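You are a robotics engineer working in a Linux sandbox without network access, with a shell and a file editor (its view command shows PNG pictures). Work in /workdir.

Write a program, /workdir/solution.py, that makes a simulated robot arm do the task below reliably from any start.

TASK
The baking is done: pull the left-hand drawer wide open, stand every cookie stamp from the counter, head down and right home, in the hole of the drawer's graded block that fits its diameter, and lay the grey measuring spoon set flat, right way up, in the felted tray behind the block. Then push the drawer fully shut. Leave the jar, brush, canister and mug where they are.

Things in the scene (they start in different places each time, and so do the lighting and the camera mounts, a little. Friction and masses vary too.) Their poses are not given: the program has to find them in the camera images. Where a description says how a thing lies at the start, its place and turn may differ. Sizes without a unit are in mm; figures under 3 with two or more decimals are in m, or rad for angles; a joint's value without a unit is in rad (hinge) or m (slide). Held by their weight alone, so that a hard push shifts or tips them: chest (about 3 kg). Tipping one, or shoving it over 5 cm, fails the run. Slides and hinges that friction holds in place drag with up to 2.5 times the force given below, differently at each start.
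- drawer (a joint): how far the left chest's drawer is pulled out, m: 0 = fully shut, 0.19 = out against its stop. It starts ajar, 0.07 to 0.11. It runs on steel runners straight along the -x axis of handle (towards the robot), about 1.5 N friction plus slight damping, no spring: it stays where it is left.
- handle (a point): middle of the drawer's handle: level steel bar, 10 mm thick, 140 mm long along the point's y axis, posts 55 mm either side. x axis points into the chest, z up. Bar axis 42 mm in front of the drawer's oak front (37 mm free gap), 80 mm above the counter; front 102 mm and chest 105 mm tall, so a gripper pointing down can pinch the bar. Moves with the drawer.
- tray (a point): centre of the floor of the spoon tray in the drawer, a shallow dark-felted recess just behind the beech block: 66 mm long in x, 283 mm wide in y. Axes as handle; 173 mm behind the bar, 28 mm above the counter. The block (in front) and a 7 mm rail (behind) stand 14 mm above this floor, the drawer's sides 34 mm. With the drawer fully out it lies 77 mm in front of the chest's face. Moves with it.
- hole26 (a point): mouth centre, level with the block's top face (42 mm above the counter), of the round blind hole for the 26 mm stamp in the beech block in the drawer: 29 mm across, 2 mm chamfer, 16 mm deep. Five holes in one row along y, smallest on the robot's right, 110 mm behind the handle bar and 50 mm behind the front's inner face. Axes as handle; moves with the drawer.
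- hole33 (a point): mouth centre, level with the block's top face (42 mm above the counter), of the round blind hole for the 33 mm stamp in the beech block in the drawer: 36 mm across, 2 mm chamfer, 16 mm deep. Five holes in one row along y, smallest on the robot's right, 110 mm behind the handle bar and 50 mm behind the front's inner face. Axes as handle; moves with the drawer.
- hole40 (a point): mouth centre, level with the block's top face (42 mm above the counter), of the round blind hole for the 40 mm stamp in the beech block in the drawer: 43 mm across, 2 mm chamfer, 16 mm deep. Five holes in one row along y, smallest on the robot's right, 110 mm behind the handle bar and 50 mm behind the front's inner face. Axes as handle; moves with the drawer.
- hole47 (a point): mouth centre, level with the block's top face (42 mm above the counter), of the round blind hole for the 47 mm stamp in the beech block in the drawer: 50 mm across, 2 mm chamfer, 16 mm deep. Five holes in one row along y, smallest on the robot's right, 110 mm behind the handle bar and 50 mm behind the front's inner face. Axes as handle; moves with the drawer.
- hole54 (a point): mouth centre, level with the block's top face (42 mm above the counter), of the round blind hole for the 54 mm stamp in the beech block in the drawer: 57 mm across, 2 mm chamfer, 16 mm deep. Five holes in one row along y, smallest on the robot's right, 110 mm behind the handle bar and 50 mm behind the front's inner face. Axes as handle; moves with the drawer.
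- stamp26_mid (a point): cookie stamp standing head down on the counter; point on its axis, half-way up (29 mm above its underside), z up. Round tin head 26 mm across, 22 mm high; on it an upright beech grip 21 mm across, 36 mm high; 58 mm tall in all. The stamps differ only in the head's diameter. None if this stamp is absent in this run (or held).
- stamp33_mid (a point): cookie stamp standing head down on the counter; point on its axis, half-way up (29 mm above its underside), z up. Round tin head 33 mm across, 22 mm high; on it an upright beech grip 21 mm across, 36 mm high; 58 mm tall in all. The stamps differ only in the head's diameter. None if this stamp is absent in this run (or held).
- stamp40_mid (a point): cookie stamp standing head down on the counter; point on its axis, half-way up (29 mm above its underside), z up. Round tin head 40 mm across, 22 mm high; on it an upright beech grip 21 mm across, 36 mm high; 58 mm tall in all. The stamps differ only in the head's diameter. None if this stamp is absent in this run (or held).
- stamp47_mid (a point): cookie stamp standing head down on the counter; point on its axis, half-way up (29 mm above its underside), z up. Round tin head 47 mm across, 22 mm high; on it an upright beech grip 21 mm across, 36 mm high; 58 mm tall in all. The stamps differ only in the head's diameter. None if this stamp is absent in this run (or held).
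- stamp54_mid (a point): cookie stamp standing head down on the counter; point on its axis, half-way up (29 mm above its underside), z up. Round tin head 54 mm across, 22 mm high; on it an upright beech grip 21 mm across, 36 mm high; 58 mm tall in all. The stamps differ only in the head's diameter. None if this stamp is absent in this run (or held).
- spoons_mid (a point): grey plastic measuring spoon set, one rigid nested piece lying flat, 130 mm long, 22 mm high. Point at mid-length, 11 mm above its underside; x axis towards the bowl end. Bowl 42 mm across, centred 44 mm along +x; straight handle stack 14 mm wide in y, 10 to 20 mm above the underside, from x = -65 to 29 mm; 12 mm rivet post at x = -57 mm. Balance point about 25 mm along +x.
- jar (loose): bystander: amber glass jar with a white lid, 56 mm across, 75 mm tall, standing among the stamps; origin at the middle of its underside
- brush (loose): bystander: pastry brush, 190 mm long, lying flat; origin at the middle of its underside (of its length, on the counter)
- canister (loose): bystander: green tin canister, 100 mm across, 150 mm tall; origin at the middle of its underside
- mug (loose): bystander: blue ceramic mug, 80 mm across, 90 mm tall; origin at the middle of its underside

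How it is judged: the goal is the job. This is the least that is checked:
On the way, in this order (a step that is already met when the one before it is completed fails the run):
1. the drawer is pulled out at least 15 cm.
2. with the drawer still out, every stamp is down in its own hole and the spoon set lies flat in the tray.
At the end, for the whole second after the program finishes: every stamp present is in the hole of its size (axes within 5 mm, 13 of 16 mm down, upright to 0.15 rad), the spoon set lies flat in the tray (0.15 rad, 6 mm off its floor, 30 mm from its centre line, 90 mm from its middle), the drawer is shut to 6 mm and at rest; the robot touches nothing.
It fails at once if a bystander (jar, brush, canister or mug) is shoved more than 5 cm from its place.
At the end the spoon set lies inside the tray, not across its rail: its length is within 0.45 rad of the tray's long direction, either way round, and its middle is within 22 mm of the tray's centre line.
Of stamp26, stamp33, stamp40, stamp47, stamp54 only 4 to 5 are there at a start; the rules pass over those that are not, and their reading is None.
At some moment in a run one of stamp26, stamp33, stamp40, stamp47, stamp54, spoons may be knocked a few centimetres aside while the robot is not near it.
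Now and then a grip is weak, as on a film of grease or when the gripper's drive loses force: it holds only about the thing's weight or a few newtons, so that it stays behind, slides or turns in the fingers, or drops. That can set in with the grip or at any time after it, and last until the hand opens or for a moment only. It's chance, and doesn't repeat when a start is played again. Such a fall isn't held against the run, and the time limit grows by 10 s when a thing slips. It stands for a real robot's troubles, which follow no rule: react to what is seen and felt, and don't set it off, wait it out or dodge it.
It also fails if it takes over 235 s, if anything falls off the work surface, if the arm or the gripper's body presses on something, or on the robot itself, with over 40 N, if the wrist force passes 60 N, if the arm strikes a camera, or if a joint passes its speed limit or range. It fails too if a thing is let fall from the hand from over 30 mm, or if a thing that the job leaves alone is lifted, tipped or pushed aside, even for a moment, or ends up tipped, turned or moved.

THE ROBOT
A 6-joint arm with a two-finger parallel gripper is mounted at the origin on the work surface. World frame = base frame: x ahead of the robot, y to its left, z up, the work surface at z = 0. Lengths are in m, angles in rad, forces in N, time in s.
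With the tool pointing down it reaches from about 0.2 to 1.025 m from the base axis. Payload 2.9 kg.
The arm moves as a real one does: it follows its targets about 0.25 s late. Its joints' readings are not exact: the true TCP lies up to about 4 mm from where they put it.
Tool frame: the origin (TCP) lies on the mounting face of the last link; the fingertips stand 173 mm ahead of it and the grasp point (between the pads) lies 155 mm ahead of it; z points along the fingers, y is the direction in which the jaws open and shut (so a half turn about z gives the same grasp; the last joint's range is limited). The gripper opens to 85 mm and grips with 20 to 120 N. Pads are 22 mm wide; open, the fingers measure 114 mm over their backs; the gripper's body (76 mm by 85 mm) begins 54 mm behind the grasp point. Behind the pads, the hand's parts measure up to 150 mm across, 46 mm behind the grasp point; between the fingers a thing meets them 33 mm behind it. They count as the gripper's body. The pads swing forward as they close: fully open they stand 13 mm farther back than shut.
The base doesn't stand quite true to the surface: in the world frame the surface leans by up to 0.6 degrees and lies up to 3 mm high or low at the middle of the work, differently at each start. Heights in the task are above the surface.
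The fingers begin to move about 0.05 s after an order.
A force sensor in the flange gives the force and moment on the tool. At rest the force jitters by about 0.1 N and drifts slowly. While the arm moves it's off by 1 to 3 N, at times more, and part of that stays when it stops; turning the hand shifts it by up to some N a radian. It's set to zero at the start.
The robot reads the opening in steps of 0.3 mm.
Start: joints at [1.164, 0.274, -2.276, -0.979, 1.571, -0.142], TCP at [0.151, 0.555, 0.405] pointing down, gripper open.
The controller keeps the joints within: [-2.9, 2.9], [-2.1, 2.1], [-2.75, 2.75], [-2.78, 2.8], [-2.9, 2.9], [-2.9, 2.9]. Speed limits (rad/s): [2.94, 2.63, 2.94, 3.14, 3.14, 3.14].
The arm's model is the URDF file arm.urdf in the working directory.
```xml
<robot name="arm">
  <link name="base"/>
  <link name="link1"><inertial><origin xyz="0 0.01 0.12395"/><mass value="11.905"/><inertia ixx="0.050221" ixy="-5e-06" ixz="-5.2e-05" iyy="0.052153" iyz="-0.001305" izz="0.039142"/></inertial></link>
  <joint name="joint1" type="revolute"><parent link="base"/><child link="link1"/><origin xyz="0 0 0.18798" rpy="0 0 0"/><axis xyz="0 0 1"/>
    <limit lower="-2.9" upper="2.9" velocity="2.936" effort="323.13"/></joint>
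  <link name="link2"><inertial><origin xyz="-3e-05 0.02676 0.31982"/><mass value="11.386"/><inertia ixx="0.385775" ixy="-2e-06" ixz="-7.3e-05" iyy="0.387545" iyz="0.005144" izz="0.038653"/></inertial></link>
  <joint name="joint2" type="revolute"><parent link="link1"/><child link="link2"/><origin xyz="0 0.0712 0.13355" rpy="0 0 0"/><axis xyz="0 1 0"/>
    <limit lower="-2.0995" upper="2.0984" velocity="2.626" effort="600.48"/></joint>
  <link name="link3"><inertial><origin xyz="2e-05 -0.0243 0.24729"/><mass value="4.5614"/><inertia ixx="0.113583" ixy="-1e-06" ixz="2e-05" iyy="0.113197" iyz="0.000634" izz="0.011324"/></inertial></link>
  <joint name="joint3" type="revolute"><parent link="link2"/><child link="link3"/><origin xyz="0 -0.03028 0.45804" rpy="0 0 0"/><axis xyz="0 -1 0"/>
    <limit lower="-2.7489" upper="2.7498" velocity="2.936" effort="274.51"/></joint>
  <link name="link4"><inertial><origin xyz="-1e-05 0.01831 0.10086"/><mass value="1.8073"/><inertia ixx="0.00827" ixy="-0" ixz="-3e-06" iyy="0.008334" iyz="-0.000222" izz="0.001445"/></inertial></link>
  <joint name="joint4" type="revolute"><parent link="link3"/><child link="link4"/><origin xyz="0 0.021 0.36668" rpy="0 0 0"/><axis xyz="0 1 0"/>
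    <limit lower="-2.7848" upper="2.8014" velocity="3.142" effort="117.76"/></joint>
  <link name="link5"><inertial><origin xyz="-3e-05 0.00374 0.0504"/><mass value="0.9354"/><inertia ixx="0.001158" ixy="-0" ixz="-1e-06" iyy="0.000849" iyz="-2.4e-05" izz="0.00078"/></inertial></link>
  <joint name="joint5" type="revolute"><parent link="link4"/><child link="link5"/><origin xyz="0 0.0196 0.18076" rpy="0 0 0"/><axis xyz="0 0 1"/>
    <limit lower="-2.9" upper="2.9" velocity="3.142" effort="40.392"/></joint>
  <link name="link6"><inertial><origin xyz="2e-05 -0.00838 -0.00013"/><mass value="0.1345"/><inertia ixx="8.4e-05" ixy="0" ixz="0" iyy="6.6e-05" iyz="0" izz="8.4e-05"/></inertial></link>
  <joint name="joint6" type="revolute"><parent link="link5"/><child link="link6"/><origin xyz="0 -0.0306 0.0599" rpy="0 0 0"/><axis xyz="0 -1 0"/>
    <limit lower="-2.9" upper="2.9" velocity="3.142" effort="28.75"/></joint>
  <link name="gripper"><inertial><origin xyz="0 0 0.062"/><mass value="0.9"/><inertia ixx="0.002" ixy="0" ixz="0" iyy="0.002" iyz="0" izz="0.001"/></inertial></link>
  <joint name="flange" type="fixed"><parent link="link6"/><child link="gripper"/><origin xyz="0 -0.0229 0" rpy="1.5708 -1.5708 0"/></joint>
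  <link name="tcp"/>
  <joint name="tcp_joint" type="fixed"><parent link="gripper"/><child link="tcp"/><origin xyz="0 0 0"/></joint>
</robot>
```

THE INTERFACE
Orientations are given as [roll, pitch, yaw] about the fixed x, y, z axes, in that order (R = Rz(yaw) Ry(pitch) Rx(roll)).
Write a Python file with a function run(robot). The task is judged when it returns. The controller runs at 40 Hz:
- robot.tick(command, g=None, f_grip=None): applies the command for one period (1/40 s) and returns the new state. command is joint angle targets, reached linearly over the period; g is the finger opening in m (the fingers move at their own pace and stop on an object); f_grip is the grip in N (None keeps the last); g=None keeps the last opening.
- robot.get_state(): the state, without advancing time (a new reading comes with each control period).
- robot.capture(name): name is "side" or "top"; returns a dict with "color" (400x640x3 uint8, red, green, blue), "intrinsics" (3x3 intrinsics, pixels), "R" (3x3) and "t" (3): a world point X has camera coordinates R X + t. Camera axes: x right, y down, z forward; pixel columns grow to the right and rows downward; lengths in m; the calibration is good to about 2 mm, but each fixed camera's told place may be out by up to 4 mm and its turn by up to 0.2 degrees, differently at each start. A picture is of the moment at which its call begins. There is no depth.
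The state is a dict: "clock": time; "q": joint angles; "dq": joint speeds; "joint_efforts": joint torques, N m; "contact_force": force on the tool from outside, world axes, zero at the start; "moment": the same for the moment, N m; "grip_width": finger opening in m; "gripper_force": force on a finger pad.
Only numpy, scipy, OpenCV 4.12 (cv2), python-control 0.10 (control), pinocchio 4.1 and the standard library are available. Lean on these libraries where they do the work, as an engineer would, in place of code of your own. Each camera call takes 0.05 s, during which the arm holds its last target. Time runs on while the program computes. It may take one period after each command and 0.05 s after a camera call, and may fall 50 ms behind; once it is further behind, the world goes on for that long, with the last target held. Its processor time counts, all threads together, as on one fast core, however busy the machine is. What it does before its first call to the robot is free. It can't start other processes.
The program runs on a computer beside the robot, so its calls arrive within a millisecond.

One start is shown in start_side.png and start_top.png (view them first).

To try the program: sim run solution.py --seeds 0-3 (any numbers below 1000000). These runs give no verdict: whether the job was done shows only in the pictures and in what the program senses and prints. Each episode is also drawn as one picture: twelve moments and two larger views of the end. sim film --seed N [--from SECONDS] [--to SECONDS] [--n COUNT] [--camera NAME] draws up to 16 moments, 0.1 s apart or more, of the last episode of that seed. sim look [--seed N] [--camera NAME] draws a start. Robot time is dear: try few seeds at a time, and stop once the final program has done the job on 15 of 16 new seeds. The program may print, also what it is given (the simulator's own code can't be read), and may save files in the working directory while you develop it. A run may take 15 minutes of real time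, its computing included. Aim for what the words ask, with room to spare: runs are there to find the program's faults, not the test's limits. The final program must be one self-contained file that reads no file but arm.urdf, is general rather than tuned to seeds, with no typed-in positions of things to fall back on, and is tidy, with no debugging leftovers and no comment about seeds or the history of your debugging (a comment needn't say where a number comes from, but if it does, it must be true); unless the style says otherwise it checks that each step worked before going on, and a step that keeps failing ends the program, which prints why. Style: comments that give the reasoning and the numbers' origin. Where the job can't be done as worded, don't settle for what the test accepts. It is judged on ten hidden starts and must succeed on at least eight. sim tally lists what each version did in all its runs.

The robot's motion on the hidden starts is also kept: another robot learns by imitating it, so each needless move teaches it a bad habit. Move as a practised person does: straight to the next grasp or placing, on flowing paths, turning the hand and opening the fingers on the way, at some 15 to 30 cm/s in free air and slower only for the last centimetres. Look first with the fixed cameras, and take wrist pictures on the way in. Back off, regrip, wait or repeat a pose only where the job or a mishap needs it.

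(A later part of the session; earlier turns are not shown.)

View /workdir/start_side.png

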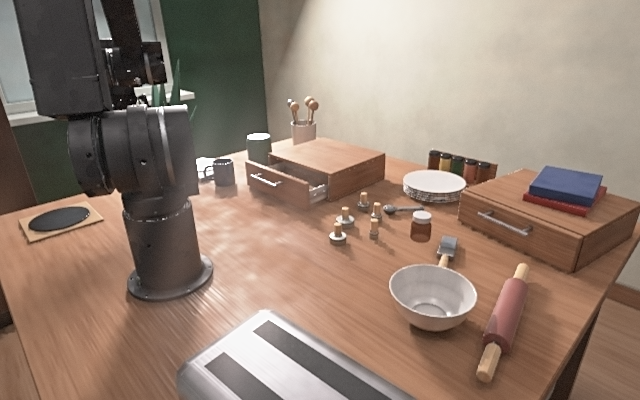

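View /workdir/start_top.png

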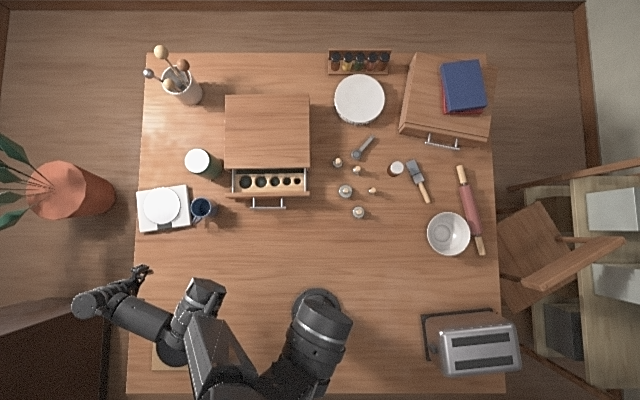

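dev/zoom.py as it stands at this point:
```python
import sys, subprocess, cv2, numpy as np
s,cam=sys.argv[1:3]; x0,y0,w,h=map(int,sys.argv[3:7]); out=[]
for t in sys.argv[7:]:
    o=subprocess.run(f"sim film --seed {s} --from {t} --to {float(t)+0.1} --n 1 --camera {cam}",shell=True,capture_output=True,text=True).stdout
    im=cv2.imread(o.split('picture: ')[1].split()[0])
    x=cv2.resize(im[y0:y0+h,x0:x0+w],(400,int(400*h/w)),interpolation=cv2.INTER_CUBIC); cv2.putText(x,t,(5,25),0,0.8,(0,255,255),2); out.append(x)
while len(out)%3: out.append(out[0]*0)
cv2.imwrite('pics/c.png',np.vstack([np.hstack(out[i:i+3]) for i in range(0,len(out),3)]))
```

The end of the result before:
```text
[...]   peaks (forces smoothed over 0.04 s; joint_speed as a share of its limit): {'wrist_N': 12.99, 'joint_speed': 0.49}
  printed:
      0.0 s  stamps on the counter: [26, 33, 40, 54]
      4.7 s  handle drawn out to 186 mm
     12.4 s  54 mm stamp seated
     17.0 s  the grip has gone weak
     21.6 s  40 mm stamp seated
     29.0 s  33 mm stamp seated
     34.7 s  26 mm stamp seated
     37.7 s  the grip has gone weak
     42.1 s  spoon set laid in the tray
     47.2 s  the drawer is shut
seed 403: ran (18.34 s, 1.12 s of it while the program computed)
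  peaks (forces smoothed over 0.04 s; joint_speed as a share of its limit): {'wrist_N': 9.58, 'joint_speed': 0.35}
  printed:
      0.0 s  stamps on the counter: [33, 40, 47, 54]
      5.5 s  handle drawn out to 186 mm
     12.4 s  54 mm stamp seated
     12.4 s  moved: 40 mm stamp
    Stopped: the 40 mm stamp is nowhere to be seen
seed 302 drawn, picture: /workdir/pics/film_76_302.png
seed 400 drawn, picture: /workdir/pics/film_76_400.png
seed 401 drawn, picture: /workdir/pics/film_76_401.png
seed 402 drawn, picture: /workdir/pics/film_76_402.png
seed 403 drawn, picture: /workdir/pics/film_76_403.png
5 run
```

```bash
cd /workdir; python3 dev/zoom.py 403 top 260 130 200 170 0 5.5 9 10.5 11.5 12.4 13.5 15.5 17; cp pics/c.png pics/c1.png; python3 dev/zoom.py 403 side 270 150 240 180 0 12.4 17
```

View /workdir/pics/c1.png

View /workdir/pics/c.png

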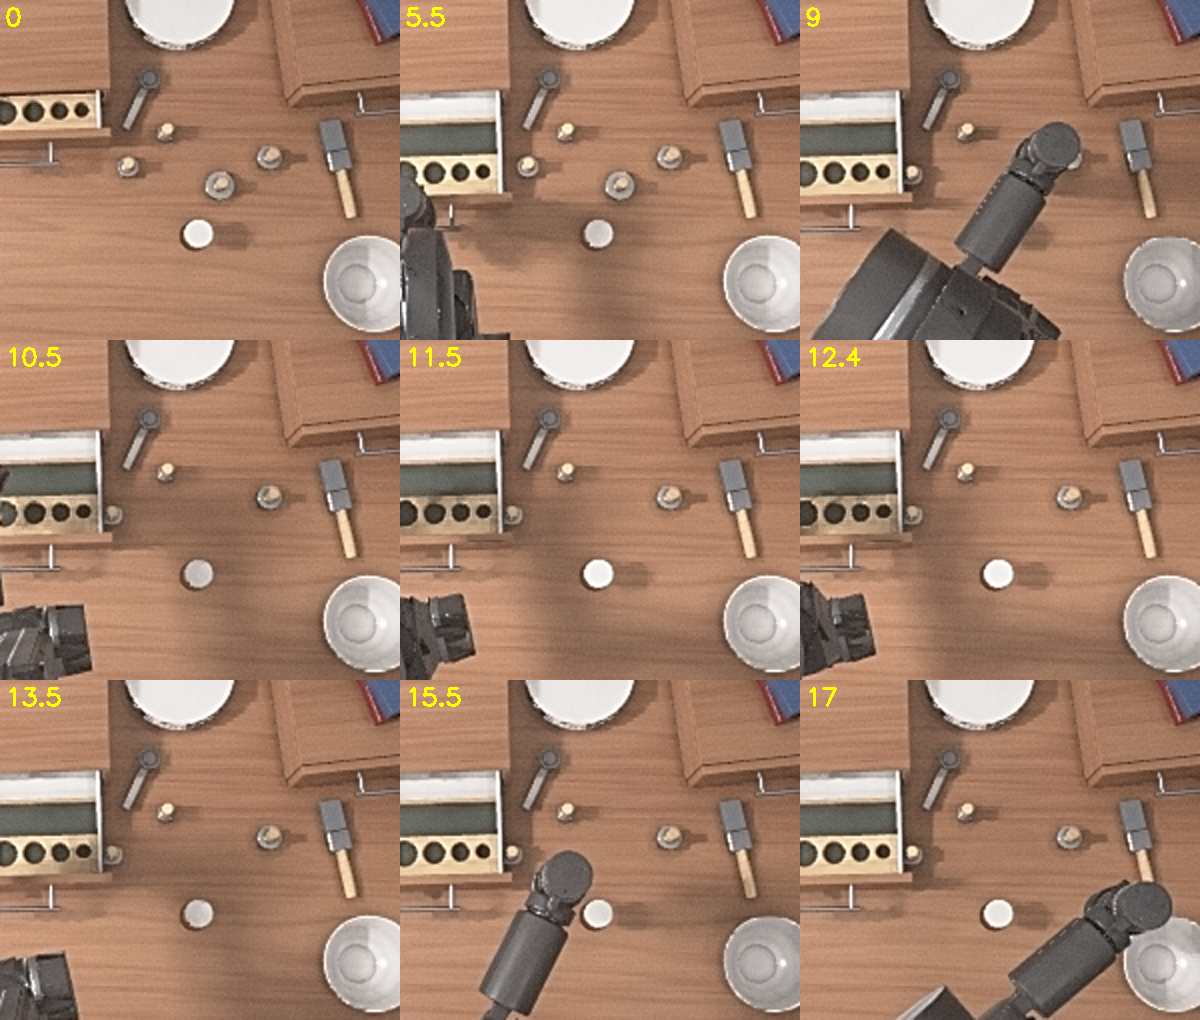

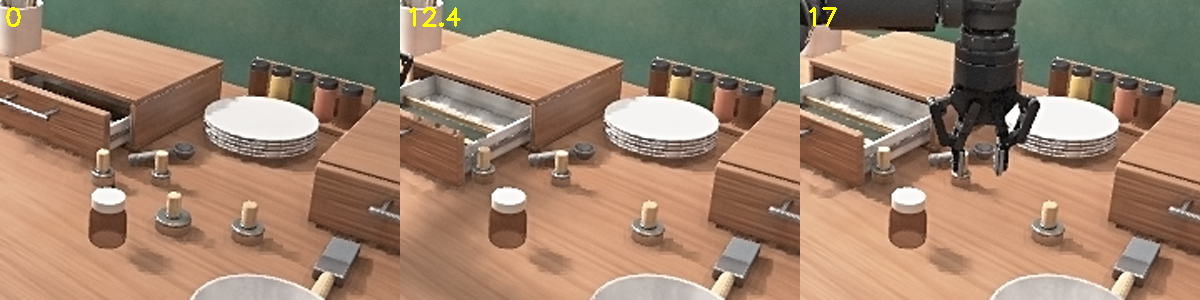

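```bash
cd /workdir; sim run dev/run.py --seeds 403 2>&1 | cut -c1-200; sed -n 140,600p dev/b_vision.py; cat dev/a_head.py
```

```text
seed 403: ran (18.57 s, 1.38 s of it while the program computed)
  peaks (forces smoothed over 0.04 s; joint_speed as a share of its limit): {'wrist_N': 9.58, 'joint_speed': 0.35}
  printed:
      0.0 s  stamps on the counter: [33, 40, 47, 54]
      5.2 s  handle drawn out to 186 mm
            miss (0.1+0j)
     12.0 s  54 mm stamp seated
     12.0 s  moved: 40 mm stamp
            search 40 None
            search 40 None
            search 40 None
    Stopped: the 40 mm stamp is nowhere to be seen
    rec 528939
seed 403 drawn, picture: /workdir/pics/film_77_403.png
1 run
        """
        basis = colour_response(parts * self.plain[..., None])
        return best_mix(basis, self.paleness, weight * self.open / 2.5, usual, firmness)


def layers(*shapes):
    """Visible share of each shape, given front to back, and last of the background."""
    left, parts = 1.0, []
    for shape in shapes:
        parts.append(shape * left)
        left = left * (1 - shape)
    return np.dstack(parts + [left])


def best_mix(basis, image, weight, usual, firmness):
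    """Ridge regression of an image on basis images: (residuals, coefficients)."""
    n = basis.shape[-1]
    A, y = (basis * weight[..., None]).reshape(-1, n), (image * weight).ravel()
    firmness = np.ones(n) * firmness
    mix = np.linalg.solve(A.T @ A + np.diag(firmness ** 2), A.T @ y + firmness ** 2 * usual)
    return np.concatenate([A @ mix - y, firmness * (mix - usual)]), mix


def cost(residuals):
    """Cauchy's loss, so that glints and stray shadows count for little."""
    return 4 * np.log1p(residuals ** 2 / 4).sum()


def refine(misfit, start, rounds=8):
    """Robust Gauss-Newton on parameters scaled to about 1 mm: (parameters, cost).

    Wide difference steps and a fixed budget of rounds suit pixel data in a 40 Hz loop.
    """
    p = np.array(start, float)
    r = misfit(p)
    for _ in range(rounds):
        J = np.column_stack([(misfit(p + d) - r) / 0.25 for d in 0.25 * np.eye(len(p))])
        weighted = J.T / (1 + r * r / 4)
        step = -1.3 * np.linalg.solve(weighted @ J + 1e-3 * np.eye(len(p)), weighted @ r)
        step *= 3 / max(3, abs(step).max())
        for step in (step, 0.4 * step):
            trial = misfit(p + step)
            if cost(trial) < cost(r):
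                break
        else:
            break
        p, r = p + step, trial
        if abs(step).max() < 0.08:
            break
    return p, cost(r)


def mm(p):
    return 1e-3 * complex(p[0], p[1])


def grid(x0, x1, y0, y1, step):
    return np.arange(x0, x1, step)[:, None] + 1j * np.arange(y0, y1, step)


def fit_drawer(view, guess):
    """The ajar drawer's frame, from its holes and its handle."""
    holes = []
    for size in SIZES:
        at, radius = guess.world(1j * HOLE_Y[size]), (size + 3) / 2e3
        patch = Patch(view, at, BLOCK_TOP, size // 8 + 6)
        holes.append((size, radius, patch, patch.window(at, BLOCK_TOP, radius + 0.0095)))
    bar = Patch(view, guess.world(BAR_X), BAR_Z, (23, 11))
    near_bar = bar.slab(guess, BAR_Z, BAR_X - 0.016, BAR_X + 0.026, -0.082, 0.082)

    def moved(p):
        return Frame(guess.at + mm(p), guess.yaw + 0.01 * p[2])

    def misfit(p):
        frame, out = moved(p), []
        for size, radius, patch, weight in holes:
            at = frame.world(1j * HOLE_Y[size])
            bore = patch.disc(at, BLOCK_TOP - 0.002, radius)
            floor = np.minimum(bore, patch.disc(at, HOLE_FLOOR, radius))
            out.append(patch.luma_misfit(layers(floor, bore), weight)[0])
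        posts = sum(bar.slab(frame, BAR_Z, BAR_X, FRONT_OUTER_X, y - 0.004, y + 0.004)
                    for y in (-0.055, 0.055))
        steel = layers(bar.slab(frame, BAR_Z, BAR_X - 0.005, BAR_X + 0.005, -0.07, 0.07), posts)
        out.append(0.5 * bar.luma_misfit(steel, near_bar)[0])  # glints shift the bar's image
        out.append(0.25 * bar.grey_misfit(steel, near_bar, 0, 1)[0])
        return np.concatenate(out)

    return moved(refine(misfit, [0, 0, 0], 6)[0])


def match(flat, area, shape, template, yaws):
    """Best (correlation, frame) of a turned template within a map sampled over `area`."""
    matches = []
    for yaw in yaws:
        turned = template(shape * turn(-yaw)).astype(np.float32)
        score = cv2.matchTemplate(flat, turned, cv2.TM_CCOEFF_NORMED)
        best = np.unravel_index(score.argmax(), score.shape)
        matches.append((score[best], Frame(area[best] - shape[0, 0], yaw)))
    return max(matches, key=lambda m: m[0])


def find_drawer(view):
    """Search the left half of the counter for the graded row of dark holes."""
    def holes(p):
        outside = [abs(p - 1j * HOLE_Y[size]) - (size + 3) / 2e3 for size in SIZES]
        return sum(np.clip(d / 0.004, -1, 1) * (d < 0.008) for d in outside)

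    area, shape = grid(0.3, 0.85, -0.1, 0.5, 0.004), grid(-0.048, 0.05, -0.136, 0.138, 0.004)
    score, frame = match(view.sample(view.luma, area, BLOCK_TOP), area, shape, holes,
                         np.linspace(-0.24, 0.24, 9))
    if score < 0.3:
        raise Failure("the drawer's holes are not to be seen")
    return fit_drawer(view, frame)


def find_other_chest(view):
    """The frame of the right-hand chest's handle: a thin grey bar on two posts."""
    def handle(p):
        bar = np.hypot(p.real, np.maximum(abs(p.imag) - 0.07, 0))
        posts = np.hypot(np.maximum(abs(p.real - 0.02) - 0.02, 0), abs(p.imag) - 0.055)
        return np.exp(-(np.minimum(bar, posts) / 0.008) ** 2)

    area, shape = grid(0.58, 0.92, -0.72, -0.34, 0.004), grid(-0.04, 0.062, -0.088, 0.09, 0.004)
    thin = cv2.morphologyEx(view.sample(view.grey, area, BAR_Z), cv2.MORPH_TOPHAT, np.ones((7, 7)))
    return match(thin, area, shape, handle, np.linspace(-0.36, 0.36, 13))[1]


def find_opening(view, drawer):
    """How far the ajar drawer is out, from where the chest's top starts to hide it.

    Shut, the front's inner face meets the chest's face, so the opening is their gap.
    """
    strip = grid(0.011, 0.08, -0.13, 0.131, 0.001)[:, ::8]
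    profile = np.median(view.sample(view.luma, drawer.world(strip), CHEST_TOP), 1)
    return strip[np.argmax(profile[6:] - profile[:-6]) + 3, 0].real - FRONT_INNER_X


def track_drawer(view, guess, support=2):
    """The open drawer's frame from its straight edges; None if under `support` agree.

    These are the white tops of its sides and the block's edge against the felt, which
    shadows disturb less than they do the holes.  Their places were measured in the
    pictures, the block's with a 0.8 mm correction from where stamps went in.
    """
    across, along = np.arange(-0.014, 0.0141, 0.00025), np.linspace(-0.01, 0.01, 6)[:, None]
    sides = [(complex(x, y), 1j) for x in np.arange(-0.025, 0.1, 0.022) for y in (-0.145, 0.145)]
    edge = [(complex(0.0323, y), 1) for y in np.arange(-0.125, 0.08, 0.022)]
    rows, offsets = [], []
    for at, normal in sides + edge:
        z = SIDE_TOP if normal == 1j else BLOCK_TOP
        points = guess.world(at + normal * (across + 1j * along))
        if view.sample(view.hidden, points, z).any():
            continue
        profile = view.sample(view.luma, points, z).mean(0)
        if normal == 1j:
            ridge = 2 * profile - np.roll(profile, 20) - np.roll(profile, -20)
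        else:
            ridge = 2 * (np.roll(profile, 12) - np.roll(profile, -12))
        ridge = gaussian_filter1d(ridge, 6)[20:-20]
        if ridge.max() > 35 and 0 < ridge.argmax() < len(ridge) - 1:
            rows.append([normal.real, normal.imag, (1j * at / normal).real])
            offsets.append(across[20 + ridge.argmax()])
    A, b = np.reshape(rows, (-1, 3)), np.array(offsets)
    step, prior = np.zeros(3), np.diag([0.1, 0.3, 0.05]) ** 2
    for tolerance in (0.006, 0.003, 0.0015, 0.001):
        trust = 1 / (1 + ((A @ step - b) / tolerance) ** 2) ** 2
        step = np.linalg.solve((A.T * trust) @ A + prior, A.T @ (trust * b))
    if min(trust @ A[:, :2]) < support:
        return None
    return Frame(guess.world(complex(*step[:2])), guess.yaw + step[2])


def on_counter(at):
    """The part of the counter within which loose things are looked for."""
    return (0.2 < at.real) & (at.real < 0.82) & (-0.55 < at.imag) & (at.imag < 0.45)


def find_jar(view):
    """The jar's white lid is the brightest evenly colourless disc of its size."""
    pale = view.grey * view.soft
    spot = blur(pale, 3) - blur(pale, 8)
    solid = cv2.erode(view.grey, cv2.getStructuringElement(cv2.MORPH_ELLIPSE, (7, 7))) > 0.6
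    v, u = np.nonzero((spot == cv2.dilate(spot, np.ones((9, 9)))) & solid & (spot > 15))
    found = []
    for at in filter(on_counter, view.point(u, v, JAR_TOP)):
        if np.median(view.sample(view.grey, at + 0.042 * turn(np.arange(12) / 2), JAR_TOP)) > 0.3:
            continue
        patch = Patch(view, at, JAR_TOP, 11)
        weight = patch.window(at, JAR_TOP, 0.038)

        def misfit(p):
            parts = layers(patch.disc(at + mm(p), JAR_TOP, 0.0265),
                           patch.post(at + mm(p), 0, JAR_TOP, 0.028))
            return patch.luma_misfit(parts, weight)

        p, error = refine(lambda p: misfit(p)[0], [0, 0])
        lid, _, around = misfit(p)[1]
        found.append(((lid - around) / np.sqrt(error + 50), at + mm(p)))
    if not found:
        raise Failure("the jar is not to be seen, so it cannot be avoided")
    return max(found, key=lambda f: f[0])[1]


def find_crockery(view):
    """The mixing bowl and the plates, as (centre, radius): grey discs over 90 mm across."""
    kernel = cv2.getStructuringElement(cv2.MORPH_ELLIPSE, (13, 13))
    grey = (cv2.resize(view.grey, None, fx=0.5, fy=0.5, interpolation=cv2.INTER_AREA) > 0.4)
    solid = cv2.morphologyEx(grey.astype(np.uint8), cv2.MORPH_OPEN, kernel)
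    found = []
    for outline in cv2.findContours(solid, cv2.RETR_LIST, cv2.CHAIN_APPROX_NONE)[0]:
        (u, v), radius = cv2.minEnclosingCircle(2 * outline)
        at = view.point(u + 0.5, v + 0.5, BOWL_TOP)
        if cv2.contourArea(2 * outline) > 2 * radius ** 2 and at.imag < 0 and at.real > 0.1:
            found.append((at, (radius - 1) * view.scale(BOWL_TOP)))
    return found


def spoon_outline(p):
    """Distance outside the spoon set, seen from above, of points in its own frame."""
    handle = np.maximum(abs(p.imag) - 0.007, abs(p.real + 0.018) - 0.047)
    return np.minimum(abs(p - 0.044) - 0.021, handle)


def fit_spoon(view, guess):
    """The spoon set's frame on the counter, or None if it is not near the guess."""
    patch = Patch(view, guess.at, 0.018, 22)
    weight = np.clip((0.02 - spoon_outline(guess.local(patch.at(0.018)))) / 0.005, 0, 1)

    def moved(p):
        return Frame(guess.at + mm(p), guess.yaw + 0.02 * p[2])

    def misfit(p):
        shape = patch.cover(spoon_outline(moved(p).local(patch.at(0.018))))
        return patch.grey_misfit(layers(shape), weight, np.array([0.95, 0]), 30)[0]

    frame = moved(refine(misfit, [0, 0, 0])[0])
    spine = view.sample(view.grey, frame.world(np.linspace(-0.055, 0.055, 12)), 0.018)
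    return frame if spine.min() > 0.35 and spine[-2] > 0.65 else None


def find_spoon(view):
    """Search the counter for the spoon set's grey outline with bare wood around it."""
    area, shape = grid(0.22, 0.88, -0.55, 0.2, 0.007), grid(-0.084, 0.085, -0.084, 0.085, 0.007)
    flat = np.clip(view.sample(view.grey, area, 0.018), 0, 0.9)
    matches = []
    for yaw in np.arange(28) * np.pi / 14:
        outside = spoon_outline(shape * turn(-yaw))
        model = np.clip(0.45 - outside / 0.02, 0, 0.9).astype(np.float32)
        mask = (outside < 0.018).astype(np.float32)
        error = (cv2.filter2D(flat * flat, -1, mask) - 2 * cv2.filter2D(flat, -1, mask * model)
                 + (mask * model ** 2).sum())
        best = np.unravel_index(error.argmin(), error.shape)
        matches.append((error[best], Frame(area[best], yaw)))
    return fit_spoon(view, min(matches, key=lambda match: match[0])[1])


def is_upside_down(view, spoon):
    """Whether the spoon set on the counter shows its bowl's back in place of its rim.

    From 12.5 to 18 mm out, the bowl was seen to darken by at most 0.07 of its middle's
    brightness when the right way up, and by over 0.2 in the one case that it was not.
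    """
    rings = 0.044 + np.outer([0.0065, 0.0125, 0.018], turn(np.linspace(-2.2, 2.2, 24)))
    middle, inner, outer = view.sample(view.luma, spoon.world(rings), 0.02).mean(1)
    return inner - outer > 0.15 * middle


def find_blobs(view, ignore):
    """Stamp-sized pale spots on the wood, as (place, rough diameter in mm).

    `ignore` lists the discs (centre, height, radius) that other things take up.
    """
    # In shade the smallest stamp shows little grey, but its grip's end is still bright.
    luma = blur(view.plain, 1) + 1
    grey = view.grey + 0.6 * (luma / cv2.morphologyEx(luma, cv2.MORPH_OPEN, np.ones((9, 9))) - 1)
    smooth = blur(view.paint(grey, ignore, 0.008, 0), 1.6)
    v, u = np.nonzero((smooth == cv2.dilate(smooth, np.ones((7, 7)))) & (smooth > 0.15))
    keep = on_counter(view.point(u, v, 0.03)) & (view.hidden[v, u] == 0)
    blobs = []
    for u, v in zip(u[keep], v[keep]):
        bright = grey[v - 18:v + 19, u - 18:u + 19] > 0.6 * smooth[v, u]
        _, labels, stats, centres = cv2.connectedComponentsWithStats(
            bright.astype(np.uint8), connectivity=4)
        k = labels[18, 18]
        at = view.point(*(centres[k] + [u - 18, v - 18]), 0.03)
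        if k and stats[k, 2:4].max() <= 17 and all(abs(at - b) > 0.015 for b, _ in blobs):
            blobs.append((at, 2e3 * np.sqrt(stats[k, 4] / np.pi) * view.scale(0.03)))
    return blobs


StampFit = namedtuple("StampFit", "at diameter cost shade grey")
# Greyness, measured in the pictures, of the grip's end and side, the head's top and
# side (which mirrors the counter) and the counter; and how firmly each is held to it.
STAMP_GREY = np.array([0.32, 0.35, 0.92, 0.12, 0.0])
STAMP_FIRMNESS = np.array([100, 100, 200, 100, 30])


def fit_stamp(view, guess, diameter, ignore, measure=False):
    """Fit an upright stamp on the counter; its diameter too if `measure` is set."""
    patch = Patch(view, guess, 0.03, 12)
    weight = patch.window(guess, 0.03, 0.040)
    for at, z, radius in ignore:
        weight = weight * (1 - patch.window(at, z, radius + 0.013))

    def misfit(p):
        at, radius = guess + mm(p), (p[2] if measure else diameter) / 2e3
        parts = layers(patch.disc(at, STAMP_TOP - 0.001, GRIP_RADIUS - 0.0007),
                       patch.post(at, HEAD_TOP, STAMP_TOP - 0.002, GRIP_RADIUS),
                       patch.disc(at, HEAD_TOP - 0.001, radius),
                       patch.post(at, 0, HEAD_TOP - 0.001, radius))
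        luma, shade = patch.luma_misfit(parts, weight)
        colour, grey = patch.grey_misfit(parts, weight, STAMP_GREY, STAMP_FIRMNESS)
        return np.concatenate([luma, colour]), shade, grey

    p, error = refine(lambda p: misfit(p)[0], [0, 0, diameter][:2 + measure], 10 if measure else 6)
    return StampFit(guess + mm(p), p[2] if measure else diameter, error, *misfit(p)[1:])


def beech_shade(view, drawer):
    """The brightness of the block, just behind its holes."""
    strip = drawer.world(0.026 + 1j * np.linspace(-0.13, 0.06, 12))
    return np.median(view.sample(view.plain, strip, BLOCK_TOP))


def holds_stamp(view, drawer, size):
    """Whether a grip's end shows where that of a seated stamp would.

    It is compared with the wood just before and behind the hole, which shares its shadows.
    In the pictures a grip is at least 0.75 times as bright as that, a hole at most 0.55 times.
    """
    hole = 1j * HOLE_Y[size]
    end = drawer.world(hole + 0.003 * turn(np.arange(6)))
    around = np.outer([1, -1], turn(np.array([-1, -0.7, 0.7, 1])))
    wood = drawer.world(hole + (size / 2e3 + 0.0075) * around)
    return (view.sample(view.plain, end, HOLE_FLOOR + STAMP_TOP).mean()
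            > 0.62 * np.median(view.sample(view.plain, wood, BLOCK_TOP)))


class Backdrop:
    """The counter with bare wood painted over the loose things, and the drawer as last seen."""

    def __init__(self, view, things):
        covered = view.paint(np.zeros_like(view.hidden), things, 0.014, 1)
        self.plain = cv2.inpaint(view.plain, covered, 2, cv2.INPAINT_NS)
        self.grey = view.grey * (1 - covered)

    def renew(self, view, drawer):
        corners = drawer.world(np.array([-0.14 - 0.18j, 0.16 - 0.18j, 0.16 + 0.3j, -0.14 + 0.3j]))
        area = np.zeros_like(view.hidden)
        cv2.fillConvexPoly(area, view.pixel(corners, BAR_Z).astype(int), 1)
        for old, new in ((self.plain, view.plain), (self.grey, view.grey)):
            cv2.copyTo(new, area * (1 - view.hidden), old)

    def lit_like(self, view):
        """Brightness and greyness, in the view's light; what is merely darker is shadow."""
        gain = np.clip(100 * view.plain / (self.plain + 1), 0, 255).astype(np.uint8)
        gain[view.hidden > 0] = 100
        lit = self.plain * cv2.medianBlur(gain, 27) / 100
        shadow = (view.plain < lit) & (view.grey < self.grey + 0.25)
        return np.where(shadow, view.plain, lit), self.grey


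class Comparison:
    """Looks for a thing, in any attitude, by what differs from the backdrop."""

    def __init__(self, view, backdrop, ignore):
        self.view = view
        self.plain, self.grey = backdrop.lit_like(view)
        self.weight = view.paint(1 - view.hidden, ignore, 0.005, 0)

    def changes(self, near):
        """The pixels (u, v) at the strongest changes within 0.3 m of a place."""
        view = self.view
        change = abs(np.log((view.plain + 20) / (self.plain + 20))) + abs(view.grey - self.grey)
        change = blur(self.weight * np.maximum(change - 0.2, 0), 3)
        v, u = np.nonzero((change == cv2.dilate(change, np.ones((13, 13)))) & (change > 0.04))
        at = view.point(u, v, 0.03)
        strength = change[v, u] * (on_counter(at) & (abs(at) > 0.36) & (abs(at - near) < 0.3))
        return [(u[k], v[k]) for k in np.argsort(-strength)[:3] if strength[k] > strength.max() / 2]

    def fit(self, at, z, half, draw, greys, shades, starts):
        """Best parameters for the shapes that `draw` makes, and the cost that they save.

        Each shape has a given greyness, and a given brightness unless that is 0.  Two
        shapes are held firmly to their greyness, or each could pass for the other.
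        """
        patch = Patch(self.view, at, z, half)
        weight = self.weight[patch.box]
        tone, tint = (np.dstack([np.ones(weight.shape)] * len(greys) + [image[patch.box]])
                      for image in (self.plain, self.grey))

        firm = 1000 if len(greys) > 1 else 60
        shades, greys = np.array([*shades, 0]), np.array([*greys, 1])

        def misfit(shapes):
            shares = layers(*shapes)
            luma = patch.luma_misfit(shares * tone, weight, shades, 1e-3 + 3 * (shades > 0))[0]
            return np.concatenate([luma, patch.grey_misfit(shares * tint, weight, greys, firm)[0]])

        starts = sorted(starts, key=lambda p: cost(misfit(draw(patch, p))))[:4]
        p, error = min((refine(lambda p: misfit(draw(patch, p)), start) for start in starts),
                       key=lambda fit: fit[1])
        return p, cost(misfit([0 * weight] * (len(greys) - 1))) - error

    def stamp(self, size, at, floor, beech):
        """A stamp that rests on a given floor near a place: (Astray, cost saved).

        Its grip is held to the brightness of beech, or a shadow would pass for it.
        """
        def lying(p):
            tilt = 0.05 * complex(p[2], p[3])
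            return Astray(size, at + mm(p), floor, min(abs(tilt), np.pi / 2), np.angle(tilt))

        def draw(patch, p):
            stamp = lying(p)
            return (patch.rod(stamp.point(HEAD_TOP), stamp.axis, STAMP_TOP - HEAD_TOP, GRIP_RADIUS),
                    patch.rod(stamp.point(0), stamp.axis, HEAD_TOP, size / 2e3))

        # Upright, askew, or lying with its head or its grip at the change that was noticed.
        ways = turn(np.arange(12) * np.pi / 6)
        starts = [(shift, 0j) for shift in grid(-8, 9, -8, 9, 8).ravel()]
        starts += [(5 * way, 11 * way) for way in ways]
        starts += [(shift * way, 30 * way) for way in ways
                   for shift in grid(-16, 26, -4, 5, 8).ravel()]
        p, saved = self.fit(at, floor + 0.025, 17, draw, (0.35, 0.9), (beech, 0),
                            [(s.real, s.imag, t.real, t.imag) for s, t in starts])
        return lying(p), saved

    def spoon(self, at, floor, yaw=None):
        """The spoon set near a place, at any heading if none is given: (Frame, cost saved)."""
        def lying(p):
            return Frame(at + mm(p), 0.02 * p[2])

        def draw(patch, p):
            return [patch.cover(spoon_outline(lying(p).local(patch.at(floor + 0.018))))]

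        yaws = np.arange(24) * np.pi / 12 if yaw is None else [yaw]
        shifts = np.arange(-44, 30, 18) + 0j if yaw is None else [0j]
        starts = [((s * turn(y)).real, (s * turn(y)).imag, y / 0.02) for s in shifts for y in yaws]
        half = 32 if yaw is None else 22
        p, saved = self.fit(at, floor + 0.018, half, draw, [0.95], [0], starts)
        return lying(p), saved


class Astray(namedtuple("Astray", "size at floor tilt heading")):
    """A stamp, its middle over `at`, whose grip tilts from upright towards `heading`."""

    @property
    def axis(self):
        level = np.sin(self.tilt) * turn(self.heading)
        return np.array([level.real, level.imag, np.cos(self.tilt)])

    def point(self, along):
        """The point on its axis at a distance from the head's underside."""
        foot_z = self.floor + self.size / 2e3 * np.sin(self.tilt)
        level = self.at - STAMP_TOP / 2 * complex(*self.axis[:2])
        return np.array([level.real, level.imag, foot_z]) + along * self.axis


CAP_RADIUS, CAP_HEIGHT = 0.030, 0.115  # the wrist's round end, above the TCP, as pictured

"""Open the drawer, put away the cookie stamps and the spoon set, shut the drawer.

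Things are found by fitting their known shapes to the overhead picture.  The same
camera watches the round cap on the wrist, which ties its frame to the arm's; the
wrist force sensor takes up the few millimetres that are left at the mouth of each
hole.  A thing that is knocked or dropped is looked for and picked up again.

Points in the plane are complex numbers x + iy (m), so a turn is a product.
"""
from collections import Counter, deque, namedtuple
from itertools import combinations, product

import cv2
import numpy as np
import pinocchio as pin
from scipy.ndimage import gaussian_filter1d, uniform_filter1d
from scipy.spatial.transform import Rotation

cv2.setNumThreads(1)

# Sizes from the task; heights are above the counter.
SIZES = (26, 33, 40, 47, 54)
HEAD_TOP, STAMP_TOP, GRIP_RADIUS = 0.022, 0.058, 0.0105
BLOCK_TOP, HOLE_FLOOR, TRAY_FLOOR, SIDE_TOP = 0.042, 0.026, 0.028, 0.062
BAR_Z, FRONT_TOP, CHEST_TOP, JAR_TOP = 0.080, 0.102, 0.105, 0.075
STROKE = 0.19
# The drawer's frame: origin mid-way along the row of holes, x into the chest.
BAR_X, FRONT_OUTER_X, FRONT_INNER_X, TRAY_X = -0.110, -0.068, -0.050, 0.063
# Measured in the overhead pictures: 10 mm of wood between holes, the row centred on
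# the handle, the front 330 mm wide.
HOLE_Y = dict(zip(SIZES, (-0.113, -0.0705, -0.021, 0.0355, 0.099)))
FRONT_HALF = 0.165
BOWL_TOP = 0.075  # of the mixing bowl beside the stamps, from the two cameras together


class Failure(Exception):
    """A step kept failing; the message says which."""


def turn(angle):
    return np.exp(1j * angle)


def xy(point):
    return np.array([point.real, point.imag])


class Frame(namedtuple("Frame", "at yaw")):
    """A place and a heading in the plane."""

    def world(self, local):
        return self.at + local * turn(self.yaw)

    def local(self, world):
        return (world - self.at) * turn(-self.yaw)
```

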